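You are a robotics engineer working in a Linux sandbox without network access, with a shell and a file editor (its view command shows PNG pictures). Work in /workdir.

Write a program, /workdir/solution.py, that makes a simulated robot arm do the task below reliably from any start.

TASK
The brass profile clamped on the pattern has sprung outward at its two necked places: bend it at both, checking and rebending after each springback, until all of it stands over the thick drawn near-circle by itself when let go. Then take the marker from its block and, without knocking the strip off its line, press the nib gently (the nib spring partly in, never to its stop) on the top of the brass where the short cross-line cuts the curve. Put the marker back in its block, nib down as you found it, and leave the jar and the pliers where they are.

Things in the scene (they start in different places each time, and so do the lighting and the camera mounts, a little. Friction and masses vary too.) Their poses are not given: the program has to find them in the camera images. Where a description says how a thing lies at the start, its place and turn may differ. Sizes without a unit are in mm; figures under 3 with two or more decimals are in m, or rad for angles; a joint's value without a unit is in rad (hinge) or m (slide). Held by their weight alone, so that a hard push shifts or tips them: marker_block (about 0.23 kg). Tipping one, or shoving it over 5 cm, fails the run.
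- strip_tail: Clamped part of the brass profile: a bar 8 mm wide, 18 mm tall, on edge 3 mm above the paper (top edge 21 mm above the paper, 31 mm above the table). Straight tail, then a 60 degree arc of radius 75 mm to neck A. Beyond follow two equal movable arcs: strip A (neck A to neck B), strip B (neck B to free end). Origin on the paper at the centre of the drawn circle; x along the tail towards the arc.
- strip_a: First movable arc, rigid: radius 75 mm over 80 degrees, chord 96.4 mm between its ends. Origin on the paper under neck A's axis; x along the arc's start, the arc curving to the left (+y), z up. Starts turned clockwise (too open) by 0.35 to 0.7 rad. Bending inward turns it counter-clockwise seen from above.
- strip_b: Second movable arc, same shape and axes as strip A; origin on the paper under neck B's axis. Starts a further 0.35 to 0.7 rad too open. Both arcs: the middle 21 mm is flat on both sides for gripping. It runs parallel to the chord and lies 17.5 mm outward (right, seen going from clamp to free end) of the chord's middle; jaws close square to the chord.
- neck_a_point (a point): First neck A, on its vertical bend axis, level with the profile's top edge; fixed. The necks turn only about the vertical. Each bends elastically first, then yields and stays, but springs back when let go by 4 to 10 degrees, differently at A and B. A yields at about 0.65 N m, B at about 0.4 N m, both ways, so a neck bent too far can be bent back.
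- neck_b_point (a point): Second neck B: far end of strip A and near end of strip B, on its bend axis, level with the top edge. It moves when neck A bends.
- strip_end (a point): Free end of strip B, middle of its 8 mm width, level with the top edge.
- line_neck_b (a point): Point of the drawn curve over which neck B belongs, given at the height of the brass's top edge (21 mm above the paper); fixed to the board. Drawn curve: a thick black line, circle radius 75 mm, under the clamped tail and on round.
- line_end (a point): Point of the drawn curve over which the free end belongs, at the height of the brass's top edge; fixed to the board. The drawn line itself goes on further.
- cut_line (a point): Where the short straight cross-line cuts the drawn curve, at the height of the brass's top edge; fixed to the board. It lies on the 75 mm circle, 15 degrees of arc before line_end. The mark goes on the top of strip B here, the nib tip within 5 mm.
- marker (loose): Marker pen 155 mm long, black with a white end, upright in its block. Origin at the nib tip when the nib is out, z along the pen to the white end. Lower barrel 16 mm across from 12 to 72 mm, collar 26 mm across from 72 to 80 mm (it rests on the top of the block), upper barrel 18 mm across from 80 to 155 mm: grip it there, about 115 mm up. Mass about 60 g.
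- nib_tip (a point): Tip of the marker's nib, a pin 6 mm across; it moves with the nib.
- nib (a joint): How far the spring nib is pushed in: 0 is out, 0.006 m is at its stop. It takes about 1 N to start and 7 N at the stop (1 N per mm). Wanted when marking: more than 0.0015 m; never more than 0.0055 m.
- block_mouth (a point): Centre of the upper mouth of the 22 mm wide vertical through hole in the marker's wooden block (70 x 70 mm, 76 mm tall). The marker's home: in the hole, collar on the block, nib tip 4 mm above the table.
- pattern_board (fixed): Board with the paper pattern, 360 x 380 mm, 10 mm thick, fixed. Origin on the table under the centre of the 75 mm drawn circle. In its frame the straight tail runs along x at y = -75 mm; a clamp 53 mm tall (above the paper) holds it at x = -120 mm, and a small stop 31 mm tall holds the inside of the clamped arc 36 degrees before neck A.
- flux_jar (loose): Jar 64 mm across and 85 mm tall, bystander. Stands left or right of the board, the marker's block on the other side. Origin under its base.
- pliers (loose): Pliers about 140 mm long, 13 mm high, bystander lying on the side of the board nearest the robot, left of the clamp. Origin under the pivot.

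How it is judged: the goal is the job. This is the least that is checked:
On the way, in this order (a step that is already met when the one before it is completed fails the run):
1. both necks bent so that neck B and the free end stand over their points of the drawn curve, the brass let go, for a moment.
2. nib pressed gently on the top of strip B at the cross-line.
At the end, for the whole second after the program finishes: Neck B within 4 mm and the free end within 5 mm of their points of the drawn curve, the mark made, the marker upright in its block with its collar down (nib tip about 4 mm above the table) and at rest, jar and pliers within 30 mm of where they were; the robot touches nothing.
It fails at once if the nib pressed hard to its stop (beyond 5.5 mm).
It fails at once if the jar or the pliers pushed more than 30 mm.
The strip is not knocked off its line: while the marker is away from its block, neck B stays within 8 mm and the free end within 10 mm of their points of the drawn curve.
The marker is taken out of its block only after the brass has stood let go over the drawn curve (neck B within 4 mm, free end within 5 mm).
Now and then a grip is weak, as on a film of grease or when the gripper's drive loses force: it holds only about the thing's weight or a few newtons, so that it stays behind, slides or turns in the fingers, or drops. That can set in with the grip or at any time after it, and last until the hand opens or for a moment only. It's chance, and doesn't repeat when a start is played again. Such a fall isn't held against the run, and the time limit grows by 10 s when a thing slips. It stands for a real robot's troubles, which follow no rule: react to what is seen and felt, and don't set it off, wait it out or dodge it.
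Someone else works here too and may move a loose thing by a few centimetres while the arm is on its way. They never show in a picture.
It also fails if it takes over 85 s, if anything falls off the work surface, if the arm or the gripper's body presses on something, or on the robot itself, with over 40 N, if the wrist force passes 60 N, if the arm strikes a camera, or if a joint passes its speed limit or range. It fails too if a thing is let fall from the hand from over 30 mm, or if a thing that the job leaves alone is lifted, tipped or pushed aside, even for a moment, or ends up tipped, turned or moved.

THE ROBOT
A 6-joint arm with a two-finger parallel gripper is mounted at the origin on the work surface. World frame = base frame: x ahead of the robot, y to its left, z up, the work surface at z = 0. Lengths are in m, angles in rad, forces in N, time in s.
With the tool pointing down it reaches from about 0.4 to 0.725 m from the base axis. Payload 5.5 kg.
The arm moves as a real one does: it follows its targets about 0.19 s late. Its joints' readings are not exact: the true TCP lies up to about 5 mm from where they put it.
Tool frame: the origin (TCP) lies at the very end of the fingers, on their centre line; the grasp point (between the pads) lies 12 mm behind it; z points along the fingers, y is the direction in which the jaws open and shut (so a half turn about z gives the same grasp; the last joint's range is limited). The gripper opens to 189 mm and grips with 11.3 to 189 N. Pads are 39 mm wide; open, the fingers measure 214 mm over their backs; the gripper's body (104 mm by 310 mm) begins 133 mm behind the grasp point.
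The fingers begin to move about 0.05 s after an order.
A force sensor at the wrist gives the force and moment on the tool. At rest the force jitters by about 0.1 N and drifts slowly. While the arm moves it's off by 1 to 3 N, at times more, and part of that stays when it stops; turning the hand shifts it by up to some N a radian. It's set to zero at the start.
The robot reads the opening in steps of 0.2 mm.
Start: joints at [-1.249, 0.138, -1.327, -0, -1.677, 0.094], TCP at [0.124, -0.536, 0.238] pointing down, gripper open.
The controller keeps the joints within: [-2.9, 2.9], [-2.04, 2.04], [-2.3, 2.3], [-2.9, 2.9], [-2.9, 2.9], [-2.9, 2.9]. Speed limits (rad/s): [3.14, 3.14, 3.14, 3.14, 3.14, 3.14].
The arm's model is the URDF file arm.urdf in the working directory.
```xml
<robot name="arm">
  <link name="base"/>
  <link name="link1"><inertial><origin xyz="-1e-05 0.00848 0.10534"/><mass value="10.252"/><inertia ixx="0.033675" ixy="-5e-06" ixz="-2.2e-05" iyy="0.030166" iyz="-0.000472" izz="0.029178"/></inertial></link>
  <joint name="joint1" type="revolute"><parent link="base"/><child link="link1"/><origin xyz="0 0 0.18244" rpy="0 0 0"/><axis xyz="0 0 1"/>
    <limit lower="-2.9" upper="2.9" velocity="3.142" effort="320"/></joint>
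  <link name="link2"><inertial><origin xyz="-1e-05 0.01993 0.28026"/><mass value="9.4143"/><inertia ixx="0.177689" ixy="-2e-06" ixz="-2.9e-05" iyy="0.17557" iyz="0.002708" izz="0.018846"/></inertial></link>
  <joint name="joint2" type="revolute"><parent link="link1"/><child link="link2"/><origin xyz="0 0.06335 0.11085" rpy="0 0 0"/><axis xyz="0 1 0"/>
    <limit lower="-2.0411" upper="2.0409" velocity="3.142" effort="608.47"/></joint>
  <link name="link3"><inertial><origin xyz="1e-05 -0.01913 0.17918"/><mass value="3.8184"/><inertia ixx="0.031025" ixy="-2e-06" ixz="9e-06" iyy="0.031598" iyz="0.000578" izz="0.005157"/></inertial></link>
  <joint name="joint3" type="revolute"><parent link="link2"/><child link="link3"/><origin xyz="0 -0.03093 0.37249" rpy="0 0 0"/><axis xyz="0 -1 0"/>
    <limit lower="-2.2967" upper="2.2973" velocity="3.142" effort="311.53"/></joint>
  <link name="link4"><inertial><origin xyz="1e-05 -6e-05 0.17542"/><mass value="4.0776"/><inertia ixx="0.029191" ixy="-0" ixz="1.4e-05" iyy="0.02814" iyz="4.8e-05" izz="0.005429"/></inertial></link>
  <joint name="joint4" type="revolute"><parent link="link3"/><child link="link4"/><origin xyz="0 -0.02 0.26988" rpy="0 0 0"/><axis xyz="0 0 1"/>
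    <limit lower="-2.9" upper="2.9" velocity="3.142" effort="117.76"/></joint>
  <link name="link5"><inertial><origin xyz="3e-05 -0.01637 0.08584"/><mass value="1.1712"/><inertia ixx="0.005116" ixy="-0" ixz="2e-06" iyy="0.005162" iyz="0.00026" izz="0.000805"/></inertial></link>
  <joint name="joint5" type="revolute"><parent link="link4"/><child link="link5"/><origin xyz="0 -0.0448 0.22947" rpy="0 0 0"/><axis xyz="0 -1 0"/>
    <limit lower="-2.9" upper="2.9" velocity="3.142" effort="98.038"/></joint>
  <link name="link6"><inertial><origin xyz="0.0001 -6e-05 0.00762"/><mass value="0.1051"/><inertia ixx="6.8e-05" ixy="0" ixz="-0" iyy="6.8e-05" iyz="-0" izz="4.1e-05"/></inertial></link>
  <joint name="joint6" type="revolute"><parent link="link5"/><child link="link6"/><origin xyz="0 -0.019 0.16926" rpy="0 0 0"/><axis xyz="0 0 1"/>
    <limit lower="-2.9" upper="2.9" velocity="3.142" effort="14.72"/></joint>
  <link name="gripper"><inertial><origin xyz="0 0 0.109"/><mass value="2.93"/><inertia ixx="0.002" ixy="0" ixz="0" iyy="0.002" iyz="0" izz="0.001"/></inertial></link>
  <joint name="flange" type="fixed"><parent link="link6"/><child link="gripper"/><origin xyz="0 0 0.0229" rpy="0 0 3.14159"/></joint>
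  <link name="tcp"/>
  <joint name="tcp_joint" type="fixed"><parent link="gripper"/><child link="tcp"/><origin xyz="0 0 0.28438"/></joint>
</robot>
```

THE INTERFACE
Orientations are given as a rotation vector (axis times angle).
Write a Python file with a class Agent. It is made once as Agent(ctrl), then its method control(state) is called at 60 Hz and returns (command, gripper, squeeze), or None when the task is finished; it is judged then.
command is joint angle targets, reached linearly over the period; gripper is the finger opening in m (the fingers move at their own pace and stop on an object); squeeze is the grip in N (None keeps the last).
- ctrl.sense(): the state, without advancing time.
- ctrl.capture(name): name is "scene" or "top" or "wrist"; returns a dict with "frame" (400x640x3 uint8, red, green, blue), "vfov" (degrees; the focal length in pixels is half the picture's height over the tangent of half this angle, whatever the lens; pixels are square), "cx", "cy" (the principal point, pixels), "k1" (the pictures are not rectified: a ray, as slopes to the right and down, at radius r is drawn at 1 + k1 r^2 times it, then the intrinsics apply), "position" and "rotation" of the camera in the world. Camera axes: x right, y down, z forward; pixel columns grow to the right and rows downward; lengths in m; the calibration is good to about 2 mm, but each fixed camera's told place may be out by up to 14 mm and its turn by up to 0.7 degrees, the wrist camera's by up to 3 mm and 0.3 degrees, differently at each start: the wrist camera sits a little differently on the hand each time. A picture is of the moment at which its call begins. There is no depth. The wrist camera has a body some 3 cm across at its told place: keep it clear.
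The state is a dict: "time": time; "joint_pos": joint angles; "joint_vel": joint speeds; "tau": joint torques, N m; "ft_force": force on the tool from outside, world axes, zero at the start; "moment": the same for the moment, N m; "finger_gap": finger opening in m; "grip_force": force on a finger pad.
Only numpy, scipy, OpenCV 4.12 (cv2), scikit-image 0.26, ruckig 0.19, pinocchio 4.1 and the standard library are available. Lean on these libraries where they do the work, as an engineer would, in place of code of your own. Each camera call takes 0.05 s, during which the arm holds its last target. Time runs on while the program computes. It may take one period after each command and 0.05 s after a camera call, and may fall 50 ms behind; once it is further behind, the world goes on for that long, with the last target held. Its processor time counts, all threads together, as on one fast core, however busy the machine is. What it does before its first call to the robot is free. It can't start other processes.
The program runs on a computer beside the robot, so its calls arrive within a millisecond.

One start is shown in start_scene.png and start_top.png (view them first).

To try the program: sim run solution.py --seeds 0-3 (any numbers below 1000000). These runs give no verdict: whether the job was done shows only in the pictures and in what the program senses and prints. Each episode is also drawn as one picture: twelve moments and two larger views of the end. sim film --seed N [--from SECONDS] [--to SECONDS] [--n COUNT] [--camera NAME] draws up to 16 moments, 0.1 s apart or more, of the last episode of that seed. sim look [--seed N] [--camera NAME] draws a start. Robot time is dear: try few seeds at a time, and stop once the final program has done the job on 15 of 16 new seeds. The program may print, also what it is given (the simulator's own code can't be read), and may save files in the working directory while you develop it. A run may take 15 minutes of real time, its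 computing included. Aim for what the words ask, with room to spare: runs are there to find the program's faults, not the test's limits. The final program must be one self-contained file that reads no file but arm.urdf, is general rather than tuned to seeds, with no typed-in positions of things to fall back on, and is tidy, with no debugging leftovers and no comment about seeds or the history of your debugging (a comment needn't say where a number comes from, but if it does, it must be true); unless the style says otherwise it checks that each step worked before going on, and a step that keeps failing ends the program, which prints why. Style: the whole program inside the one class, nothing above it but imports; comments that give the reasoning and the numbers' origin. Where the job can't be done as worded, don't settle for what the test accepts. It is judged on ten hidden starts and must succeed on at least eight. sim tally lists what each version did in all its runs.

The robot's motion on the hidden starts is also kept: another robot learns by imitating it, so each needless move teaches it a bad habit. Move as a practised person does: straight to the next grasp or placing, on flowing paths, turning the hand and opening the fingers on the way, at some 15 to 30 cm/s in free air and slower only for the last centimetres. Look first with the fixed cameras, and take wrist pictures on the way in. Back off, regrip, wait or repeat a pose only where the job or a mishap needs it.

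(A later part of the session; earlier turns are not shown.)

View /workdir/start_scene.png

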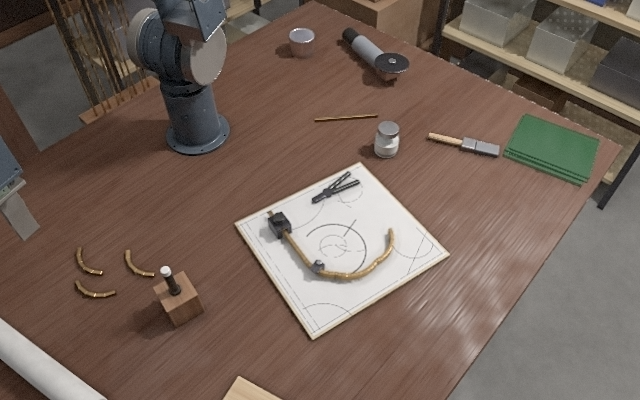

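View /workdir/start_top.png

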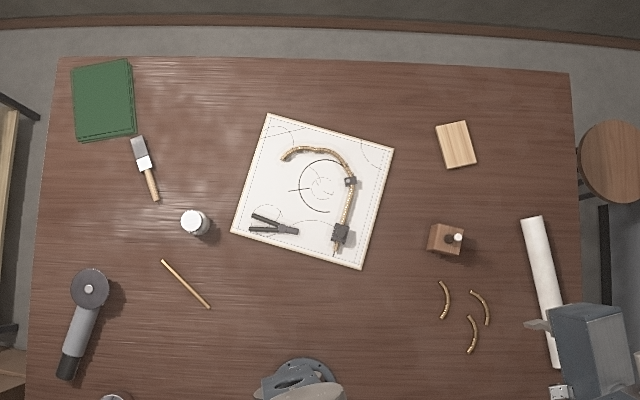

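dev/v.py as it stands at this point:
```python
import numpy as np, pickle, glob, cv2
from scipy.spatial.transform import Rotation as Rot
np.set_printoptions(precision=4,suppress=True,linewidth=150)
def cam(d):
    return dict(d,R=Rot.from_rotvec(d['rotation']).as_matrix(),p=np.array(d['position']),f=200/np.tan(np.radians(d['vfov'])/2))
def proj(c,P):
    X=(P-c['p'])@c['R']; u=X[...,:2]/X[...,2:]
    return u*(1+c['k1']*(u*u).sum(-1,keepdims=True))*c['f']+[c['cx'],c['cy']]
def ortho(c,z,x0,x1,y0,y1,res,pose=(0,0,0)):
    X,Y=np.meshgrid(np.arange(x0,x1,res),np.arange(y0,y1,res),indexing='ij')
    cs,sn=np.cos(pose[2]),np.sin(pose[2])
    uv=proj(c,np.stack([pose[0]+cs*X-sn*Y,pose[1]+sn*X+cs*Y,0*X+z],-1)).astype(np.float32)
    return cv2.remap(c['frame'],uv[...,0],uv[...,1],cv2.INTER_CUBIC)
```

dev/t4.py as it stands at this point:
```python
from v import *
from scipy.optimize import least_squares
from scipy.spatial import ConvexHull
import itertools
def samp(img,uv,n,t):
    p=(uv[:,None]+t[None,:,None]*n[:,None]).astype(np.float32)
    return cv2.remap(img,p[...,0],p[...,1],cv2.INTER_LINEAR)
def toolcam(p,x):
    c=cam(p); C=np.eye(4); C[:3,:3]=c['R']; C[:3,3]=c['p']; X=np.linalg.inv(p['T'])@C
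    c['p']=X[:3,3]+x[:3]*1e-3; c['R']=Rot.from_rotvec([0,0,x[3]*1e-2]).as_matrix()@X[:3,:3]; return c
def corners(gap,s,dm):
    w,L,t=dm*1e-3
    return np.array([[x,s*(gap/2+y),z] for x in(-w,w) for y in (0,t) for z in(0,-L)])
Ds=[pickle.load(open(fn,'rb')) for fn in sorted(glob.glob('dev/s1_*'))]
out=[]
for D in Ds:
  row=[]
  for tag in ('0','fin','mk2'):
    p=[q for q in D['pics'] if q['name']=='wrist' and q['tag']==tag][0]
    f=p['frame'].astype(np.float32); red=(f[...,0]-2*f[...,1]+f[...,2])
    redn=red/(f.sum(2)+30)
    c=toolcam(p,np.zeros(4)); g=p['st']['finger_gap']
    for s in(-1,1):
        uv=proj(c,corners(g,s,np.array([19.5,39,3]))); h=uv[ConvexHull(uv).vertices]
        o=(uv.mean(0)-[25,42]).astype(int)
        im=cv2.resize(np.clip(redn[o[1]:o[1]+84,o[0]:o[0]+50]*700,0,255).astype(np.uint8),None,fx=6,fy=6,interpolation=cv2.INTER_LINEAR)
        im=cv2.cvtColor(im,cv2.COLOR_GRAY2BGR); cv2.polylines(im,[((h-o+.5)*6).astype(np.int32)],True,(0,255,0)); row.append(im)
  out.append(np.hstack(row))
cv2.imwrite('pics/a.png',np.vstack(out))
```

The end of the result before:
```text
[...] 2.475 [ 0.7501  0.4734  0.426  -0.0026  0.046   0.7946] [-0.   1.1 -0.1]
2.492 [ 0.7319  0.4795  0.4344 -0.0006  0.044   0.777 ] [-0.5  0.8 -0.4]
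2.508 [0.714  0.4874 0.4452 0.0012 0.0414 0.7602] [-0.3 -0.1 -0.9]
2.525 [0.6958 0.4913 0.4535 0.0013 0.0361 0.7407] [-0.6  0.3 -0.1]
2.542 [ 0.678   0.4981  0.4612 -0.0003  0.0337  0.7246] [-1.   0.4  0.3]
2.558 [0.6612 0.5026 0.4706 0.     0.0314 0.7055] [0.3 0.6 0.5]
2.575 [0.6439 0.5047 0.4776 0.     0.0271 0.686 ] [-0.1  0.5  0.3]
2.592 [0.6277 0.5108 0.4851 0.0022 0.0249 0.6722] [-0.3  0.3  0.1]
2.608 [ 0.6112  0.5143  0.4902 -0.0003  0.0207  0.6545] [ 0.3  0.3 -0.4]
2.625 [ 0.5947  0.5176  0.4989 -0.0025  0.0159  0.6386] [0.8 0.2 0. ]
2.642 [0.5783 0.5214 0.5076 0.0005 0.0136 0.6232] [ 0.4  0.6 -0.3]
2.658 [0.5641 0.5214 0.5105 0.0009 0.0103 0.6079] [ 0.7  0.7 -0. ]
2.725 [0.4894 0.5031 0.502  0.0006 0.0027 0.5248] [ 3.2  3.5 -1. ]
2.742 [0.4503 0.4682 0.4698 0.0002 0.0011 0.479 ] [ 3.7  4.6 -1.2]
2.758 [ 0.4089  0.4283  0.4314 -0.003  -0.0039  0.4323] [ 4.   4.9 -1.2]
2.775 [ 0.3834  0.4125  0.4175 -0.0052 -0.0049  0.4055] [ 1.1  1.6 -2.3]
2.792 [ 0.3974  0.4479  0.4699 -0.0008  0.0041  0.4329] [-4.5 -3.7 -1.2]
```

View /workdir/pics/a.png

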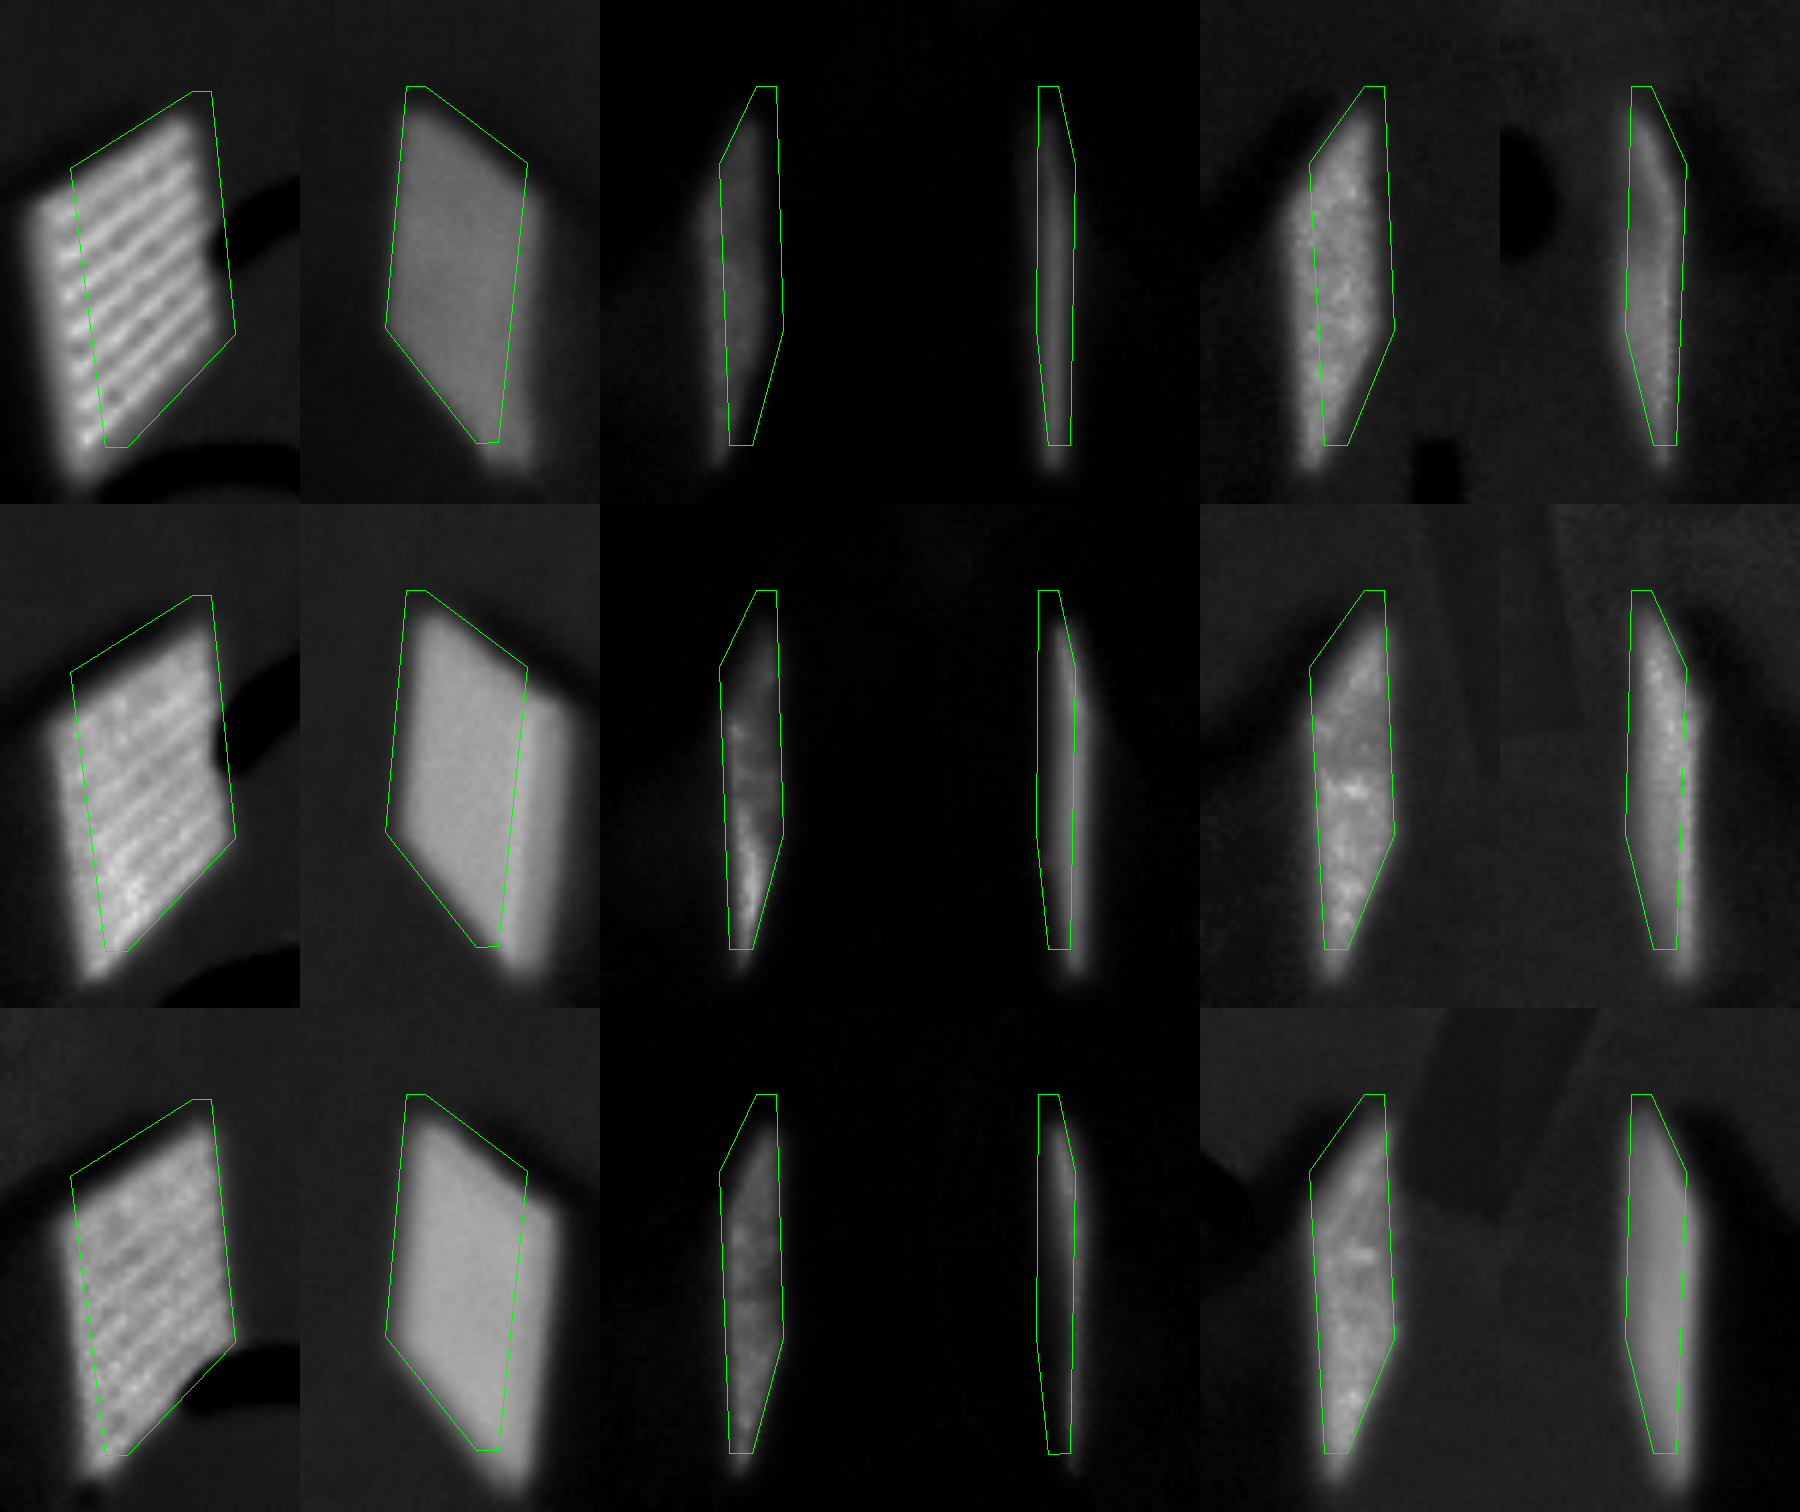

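```bash
cd /workdir; cat > dev/t6.py <<'E'
exec(open('dev/t4.py').read().split('out=[]')[0])
T=np.arange(-6,6.1,.5)
def edges(p,x,dm):
    c=toolcam(p,x); g=p['st']['finger_gap']; w,L,t=dm*1e-3
    P=[];Q=[]
    for s in(-1,1):
        ring=np.array([[w,g/2,0],[-w,g/2,0],[-w,g/2,-L],[-w,g/2+t,-L],[w,g/2+t,-L],[w,g/2+t,0]])*[1,s,1]
        for i,j in((0,1),(1,2),(3,4),(4,5)):
            for k in np.linspace(.2,.8,8): P.append(ring[i]+k*(ring[j]-ring[i])); Q.append((ring[j]-ring[i])*s)
    P=np.array(P);Q=np.array(Q); uv=proj(c,P); d=proj(c,P+.01*Q)-uv; d/=np.linalg.norm(d,axis=1)[:,None]
    return uv,np.c_[-d[:,1],d[:,0]]
use=[(i,p) for i,D in enumerate(Ds) for p in D['pics'] if p['name']=='wrist' and (p['tag']=='0' or (p['st']['finger_gap']>.05 and p['st']['time']>10))]
x=np.r_[19,45,3,np.zeros(4*len(Ds))]
for it in range(5):
    M=[]
    for i,p in use:
        f=p['frame'].astype(np.float32); red=(f[...,0]-2*f[...,1]+f[...,2])/(f.sum(2)+30)
        uv,n=edges(p,x[3+4*i:7+4*i],x[:3]); pr=samp(red,uv,n,T); g=-(pr[:,2:]-pr[:,:-2]); 
        k=g.argmax(1); w=np.maximum(g-.6*g.max(1)[:,None],0)*(abs(np.arange(g.shape[1])-k[:,None])<4)
        o=(w*T[1:-1]).sum(1)/(w.sum(1)+1e-9); M.append((uv+o[:,None]*n,n))
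    def r(x): return np.concatenate([((edges(p,x[3+4*i:7+4*i],x[:3])[0]-m)*n).sum(1)*(3 if p['tag']=='0' else 1) for (i,p),(m,n) in zip(use,M)])
    x=least_squares(r,x,loss='cauchy',f_scale=.7).x
print(x[:3],x[3:].reshape(-1,4)); print(np.median(r(x).reshape(len(use),8,8),2).round(2))
E
python dev/t6.py
cat > dev/t7.py <<'E'
from v import *
from scipy.optimize import least_squares
def samp(img,uv,n,t):
    p=(uv[:,None]+t[None,:,None]*n[:,None]).astype(np.float32)
    return cv2.remap(img,p[...,0],p[...,1],cv2.INTER_LINEAR)
Ds=[pickle.load(open(fn,'rb')) for fn in sorted(glob.glob('dev/s1_*'))]
def model(x,bd):
    a=np.radians(np.linspace(20,198,70)); P=[.075*np.c_[np.cos(a),np.sin(a)]]; Q=[np.c_[-np.sin(a),np.cos(a)]]
    u=np.array([np.cos(np.radians(115)),np.sin(np.radians(115))]); r=np.r_[np.linspace(.05,.07,8),np.linspace(.08,.1,8)]
    P.append(r[:,None]*u);Q.append(np.tile(u,(16,1)))
    k=np.linspace(-.12,.12,25)
    for i in range(2):
        P.append(np.c_[0*k+bd[i]*1e-3,k+.03]);Q.append(np.c_[0*k,0*k+1])
    for i in range(2):
        P.append(np.c_[k-.02,0*k+bd[2+i]*1e-3]);Q.append(np.c_[0*k+1,0*k])
    P=np.vstack(P);Q=np.vstack(Q); R=Rot.from_euler('zxy',x[3:]).as_matrix()
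    return np.c_[P,0*P[:,0]]@R.T+x[:3],np.c_[Q,0*P[:,0]]@R.T
out=[]
for D in Ds:
  for idx in (5,6,8,-2):
    p=D['pics'][idx]; c=cam(p); g=cv2.cvtColor(p['frame'],cv2.COLOR_RGB2GRAY).astype(np.float32)
    cl=cv2.morphologyEx(g,cv2.MORPH_CLOSE,np.ones((5,5))); ink=1-g/(cl+1)
    x=np.r_[D['info']['O'],.01,D['info']['yaw'],0,0]; bd=np.array([-186,146,-146,206.])
    b=cv2.GaussianBlur(ink,(0,0),1.5)
    best=max((cv2.remap(b,*proj(c,model(x+[dx,dy,0,0,0,0],bd)[0][:86]).T.astype(np.float32)[:,None],1).sum(),dx,dy) for dx in np.arange(-.03,.03,.003) for dy in np.arange(-.03,.03,.003))
    x[:2]+=best[1:]; z=np.r_[x,bd]
    for W in (4,3,2.5,2.5):
        P,Q=model(z[:6],z[6:]); uv=proj(c,P); d=proj(c,P+.001*Q)-uv; d/=np.linalg.norm(d,axis=1)[:,None]; n=np.c_[-d[:,1],d[:,0]]
        T=np.arange(-W,W+.1,.5); pr=samp(ink,uv,n,T); k=pr.argmax(1); w=np.maximum(pr-.4*pr.max(1)[:,None],0)*(abs(np.arange(len(T))-k[:,None])<4)
        m=uv+((w*T).sum(1)/(w.sum(1)+1e-9))[:,None]*n; ok=(pr.max(1)>.08)&(uv[:,1]<270)
        z=least_squares(lambda z:np.r_[(((proj(c,model(z[:6],z[6:])[0])-m)*n).sum(1))[ok],z[4:6]*100,(z[6:]-bd)*.01],z,loss='cauchy',f_scale=.3,x_scale='jac').x
    print(z[:3]*1000,np.degrees(z[3:6]),z[6:],ok.sum())
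    if idx==6: out.append(ortho(c,z[2],-.22,.18,-.18,.24,.0007,z[[0,1,3]])[::-1,::-1,::-1])
  print()
cv2.imwrite('pics/a.png',np.hstack(out))
E
python dev/t7.py
```

View /workdir/pics/a.png

```text
[16.925  43.1456  2.4414] [[-0.1359  1.3091  5.0984 -0.0179]
 [ 0.3379 -0.7337  5.4252  0.4881]
 [ 0.8928 -1.222   3.4598 -0.1552]]
[[-0.84  1.2  -0.81  0.86 -1.14 -2.37 -1.49 -2.45]
 [ 1.32  0.01 -0.12  0.17  3.42  3.47 -0.1  -0.51]
 [ 0.34 -0.16  0.11  0.89  0.31  0.16  0.41 -0.3 ]
 [ 0.71  0.05  0.2   0.59  0.22  0.78  0.3  -0.24]
 [ 0.63 -0.08  0.09  0.38  1.12  0.1   0.71 -0.19]
 [ 1.11  0.1   0.02  3.48 -1.91 -3.37 -6.89 -0.31]
 [ 1.36  0.21  0.67 -0.61 -2.4  -3.02 -0.13 -0.49]
 [ 0.46  0.05  0.78  2.09  0.63 -0.45 -0.1  -0.11]
 [ 0.38  0.29  1.52 -0.14  0.37  1.39  0.1   0.06]
 [ 0.3   0.29  1.07  0.57  0.53  3.87  0.37  0.09]
 [ 0.45  0.48  0.59  0.62 -2.76 -8.97 -2.73 -0.24]
 [ 1.32  0.59  0.3   0.68 -2.23 -0.68  0.04 -0.14]
 [ 0.22  0.2   0.16 -0.13 -1.15 -1.64 -0.18 -0.2 ]
 [ 0.44 -0.08  0.04 -1.   -2.49 -2.3  -0.24 -0.3 ]
 [ 0.18 -0.04  0.23 -1.09 -2.46 -2.52 -0.19 -0.27]]
[486.1577  46.2687   9.5877] [18.7921 -0.0198  0.1298] [-174.9466  147.1585 -148.2098  204.8503] 134
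[486.2734  45.8673   9.9332] [18.7725 -0.0837  0.2847] [-185.4898  147.2643 -148.1954  210.2807] 137
[486.9679  45.8971  10.2165] [18.7388 -0.0413  0.4029] [-185.4187  147.215  -148.2579  204.1485] 143
[484.4418  50.5581   9.4047] [18.6561  0.0541 -0.0052] [-176.3916  146.     -149.2541  203.4115] 95

[493.7967  16.1022  10.5018] [-7.2239 -0.0162  0.1052] [-185.2941  147.2632 -148.0634  203.3092] 135
[493.7405  15.9153  10.5811] [-7.125  -0.469   0.0634] [-185.3779  147.2818 -147.831   205.761 ] 146
[494.0736  15.7585  10.9757] [-7.2142 -0.0685  0.107 ] [-185.5132  147.1857 -148.0623  206.    ] 143
[493.1317  18.9613  11.4106] [-7.286  -0.0915  0.0498] [-184.7778  147.8792 -149.6356  205.0066] 159

[564.8984  14.3239   9.8219] [-3.0081 -0.0497  0.1565] [-185.8697  146.9351 -148.1706  206.    ] 126
[564.6083  13.5872  10.1586] [-3.0188 -0.0668  0.2412] [-185.7827  147.024  -148.0459  202.6745] 148
[565.5503  13.8361  10.4175] [-3.1004 -0.0728  0.5595] [-185.2479  147.1487 -148.1413  206.    ] 143
[569.2651  12.3099  12.3489] [-3.2319 -0.0058 -0.0109] [-184.7007  146.     -148.0646  206.    ] 47
```

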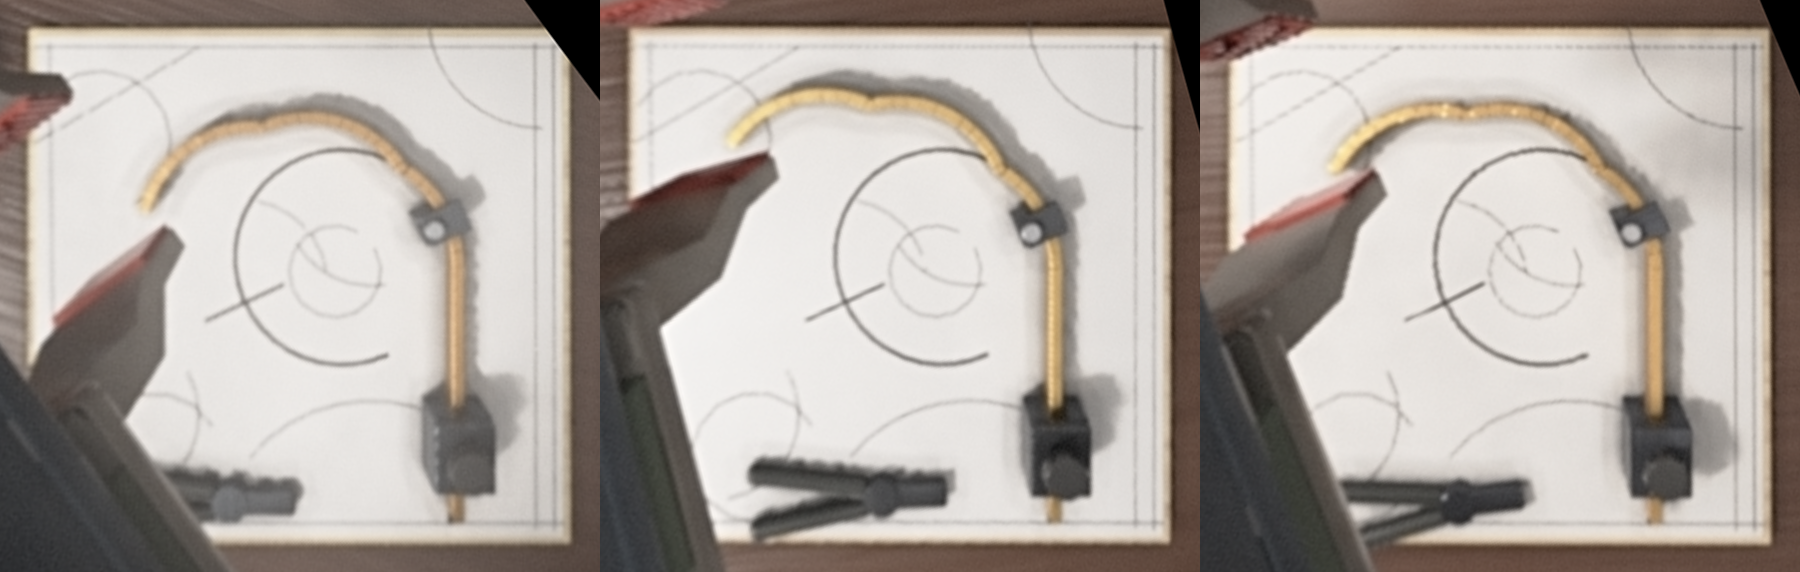

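```bash
cd /workdir; cat > dev/t6.py <<'E'
exec(open('dev/t4.py').read().split('out=[]')[0])
T=np.arange(-5,5.1,.5)
def edges(p,x,dm):
    c=toolcam(p,x); g=p['st']['finger_gap']; w,L,t,z0,y0=dm*1e-3; g=g+2*y0
    P=[];Q=[]
    for s in(-1,1):
        ring=np.array([[w,g/2,-z0],[-w,g/2,-z0],[-w,g/2,-L],[-w,g/2+t,-L],[w,g/2+t,-L],[w,g/2+t,-z0]])*[1,s,1]
        for i,j in((0,1),(1,2),(3,4),(4,5)):
            for k in np.linspace(.2,.8,8): P.append(ring[i]+k*(ring[j]-ring[i])); Q.append((ring[j]-ring[i])*s)
    P=np.array(P);Q=np.array(Q); uv=proj(c,P); d=proj(c,P+.01*Q)-uv; d/=np.linalg.norm(d,axis=1)[:,None]
    return uv,np.c_[-d[:,1],d[:,0]]
use=[(i,p) for i,D in enumerate(Ds) for p in D['pics'] if p['name']=='wrist' and (p['tag'] in('0','mk','mk2'))]
for mode in (0,.5,1):
  x=np.r_[17.5,42,3,0,0,np.zeros(4*len(Ds))]
  for it in range(6):
    M=[]
    for i,p in use:
        f=p['frame'].astype(np.float32); red=(f[...,0]-2*f[...,1]+f[...,2])/(f.sum(2)+30)**mode
        uv,n=edges(p,x[5+4*i:9+4*i],x[:5]); pr=samp(red,uv,n,T); g=-(pr[:,2:]-pr[:,:-2]); 
        k=g.argmax(1); w=np.maximum(g-.6*g.max(1)[:,None],0)*(abs(np.arange(g.shape[1])-k[:,None])<4)
        o=(w*T[1:-1]).sum(1)/(w.sum(1)+1e-9); M.append((uv+o[:,None]*n,n))
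    def r(x): return np.concatenate([((edges(p,x[5+4*i:9+4*i],x[:5])[0]-m)*n).sum(1) for (i,p),(m,n) in zip(use,M)])
    x=least_squares(lambda x:np.r_[r(x),x[5:].reshape(-1,4)[:,2].mean()*5,x[4]*100],x,loss='soft_l1',f_scale=.7).x
  print(mode,x[:5],'\n',x[5:].reshape(-1,4)); print(np.median(r(x).reshape(len(use),8,8),2).round(2))
out=[]
for i,D in enumerate(Ds):
    row=[]
    for tag in ('0','fin'):
        p=[q for q in D['pics'] if q['name']=='wrist' and q['tag']==tag][0]
        uv,n=edges(p,x[5+4*i:9+4*i],x[:5])
        for h in (uv[:32],uv[32:]):
            o=(h.mean(0)-[25,42]).astype(int)
            im=cv2.resize(p['frame'][o[1]:o[1]+84,o[0]:o[0]+50,::-1],None,fx=7,fy=7,interpolation=cv2.INTER_CUBIC)
            for a,b in zip(h,n): cv2.line(im,tuple(((a-o+.5)*7).astype(int)),tuple(((a+b-o+.5)*7).astype(int)),(0,255,0))
            g=p['st']['finger_gap']
            for a in proj(toolcam(p,x[5+4*i:9+4*i]),np.array([[xx,s*(g/2+y),0] for xx in(-.0195,.0195) for y in (0,.0125) for s in (-1,1)])): cv2.circle(im,tuple(((a-o+.5)*7).astype(int)),3,(255,0,0),-1)
            row.append(im)
    out.append(np.hstack(row))
cv2.imwrite('pics/a.png',np.vstack(out))
E
python dev/t6.py
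```

View /workdir/pics/a.png

```text
0 [17.8469 46.8666  2.7976  2.9588 -0.0004] 
 [[ 0.8248  2.2419  0.2437  0.7385]
 [ 1.3314 -0.9063  0.6156  0.1435]
 [ 1.912  -1.6114 -0.8592 -0.6505]]
[[-0.42 -0.42 -0.54  0.35  0.38 -0.07 -0.25  0.05]
 [ 0.25  0.31  0.13 -0.26  0.25 -0.63  0.52 -0.62]
 [-0.31  0.57  0.61  0.13 -0.4  -0.32  0.97 -0.78]
 [ 0.2   0.22  0.41  0.47 -0.12  0.17 -1.2   0.  ]
 [ 0.16  0.07  0.1  -0.02  0.46 -0.3   1.36 -0.18]
 [ 0.14  0.18  0.32 -0.14  0.43 -0.19  1.2  -0.47]
 [-0.05 -0.05  0.64  0.44  0.06  0.26 -0.65  0.54]
 [ 0.37 -0.1   0.15 -0.51 -0.21 -0.09 -0.24 -0.09]
 [-0.17  0.18 -0.16 -0.49 -0.41 -0.22 -0.05  0.02]]
0.5 [17.5462 47.7234  2.5584  3.9623 -0.0011] 
 [[ 0.3458  1.7734  0.3261  0.3181]
 [ 0.9034 -1.0311  0.8776  0.0775]
 [ 1.3514 -1.5042 -1.2037 -0.6897]]
[[-0.18  0.45 -0.4   0.25  0.09 -0.17 -0.16 -0.23]
 [ 0.26  0.27  0.37  0.58 -0.   -0.39  0.34 -0.33]
 [ 0.15  0.36  0.33  0.28 -0.54 -0.15  0.25 -0.56]
 [ 0.38  0.27  0.27  1.36 -0.42  0.02 -1.61 -0.33]
 [ 0.27  0.28  0.51 -0.29  0.45 -0.77  0.21 -0.23]
 [ 0.4   0.46  0.79  0.22  0.34 -0.24  0.42  0.1 ]
 [ 0.21  0.15  0.42  0.87 -0.11 -0.28 -0.98 -0.27]
 [ 0.16 -0.14  0.17 -0.59 -1.56 -0.94 -0.47 -0.35]
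 [-0.18 -0.17  0.23 -0.5  -1.47 -0.86 -0.38 -0.33]]
1 [17.2654 47.9892  2.3789  4.5986  0.0004] 
 [[-0.0106  1.3486  0.4136 -0.004 ]
 [ 0.7779 -1.0771  0.9656  0.2154]
 [ 1.2106 -1.5321 -1.3792 -0.7649]]
[[ 0.01  0.64  0.    0.58 -0.28 -0.4  -0.33 -0.56]
 [ 0.68  0.23  0.11  0.64  0.23  0.84  0.38 -0.29]
 [ 0.61  0.23  0.15  0.68 -0.45  1.32  0.38 -0.27]
 [ 0.43  0.38  0.06  1.24 -0.8  -0.45 -2.04 -0.4 ]
 [ 0.48  0.51  0.49 -0.35  0.29  2.55  0.21  0.18]
 [ 0.47  0.56  0.9   0.51  0.22  2.31  0.37  0.15]
 [ 0.08 -0.04  0.39  0.85 -0.37 -1.71 -1.27 -0.73]
 [ 0.32 -0.31  0.23 -0.91 -2.31 -1.73 -0.68 -0.65]
 [ 0.01 -0.31  0.48 -0.87 -2.21 -1.83 -0.57 -0.55]]
```

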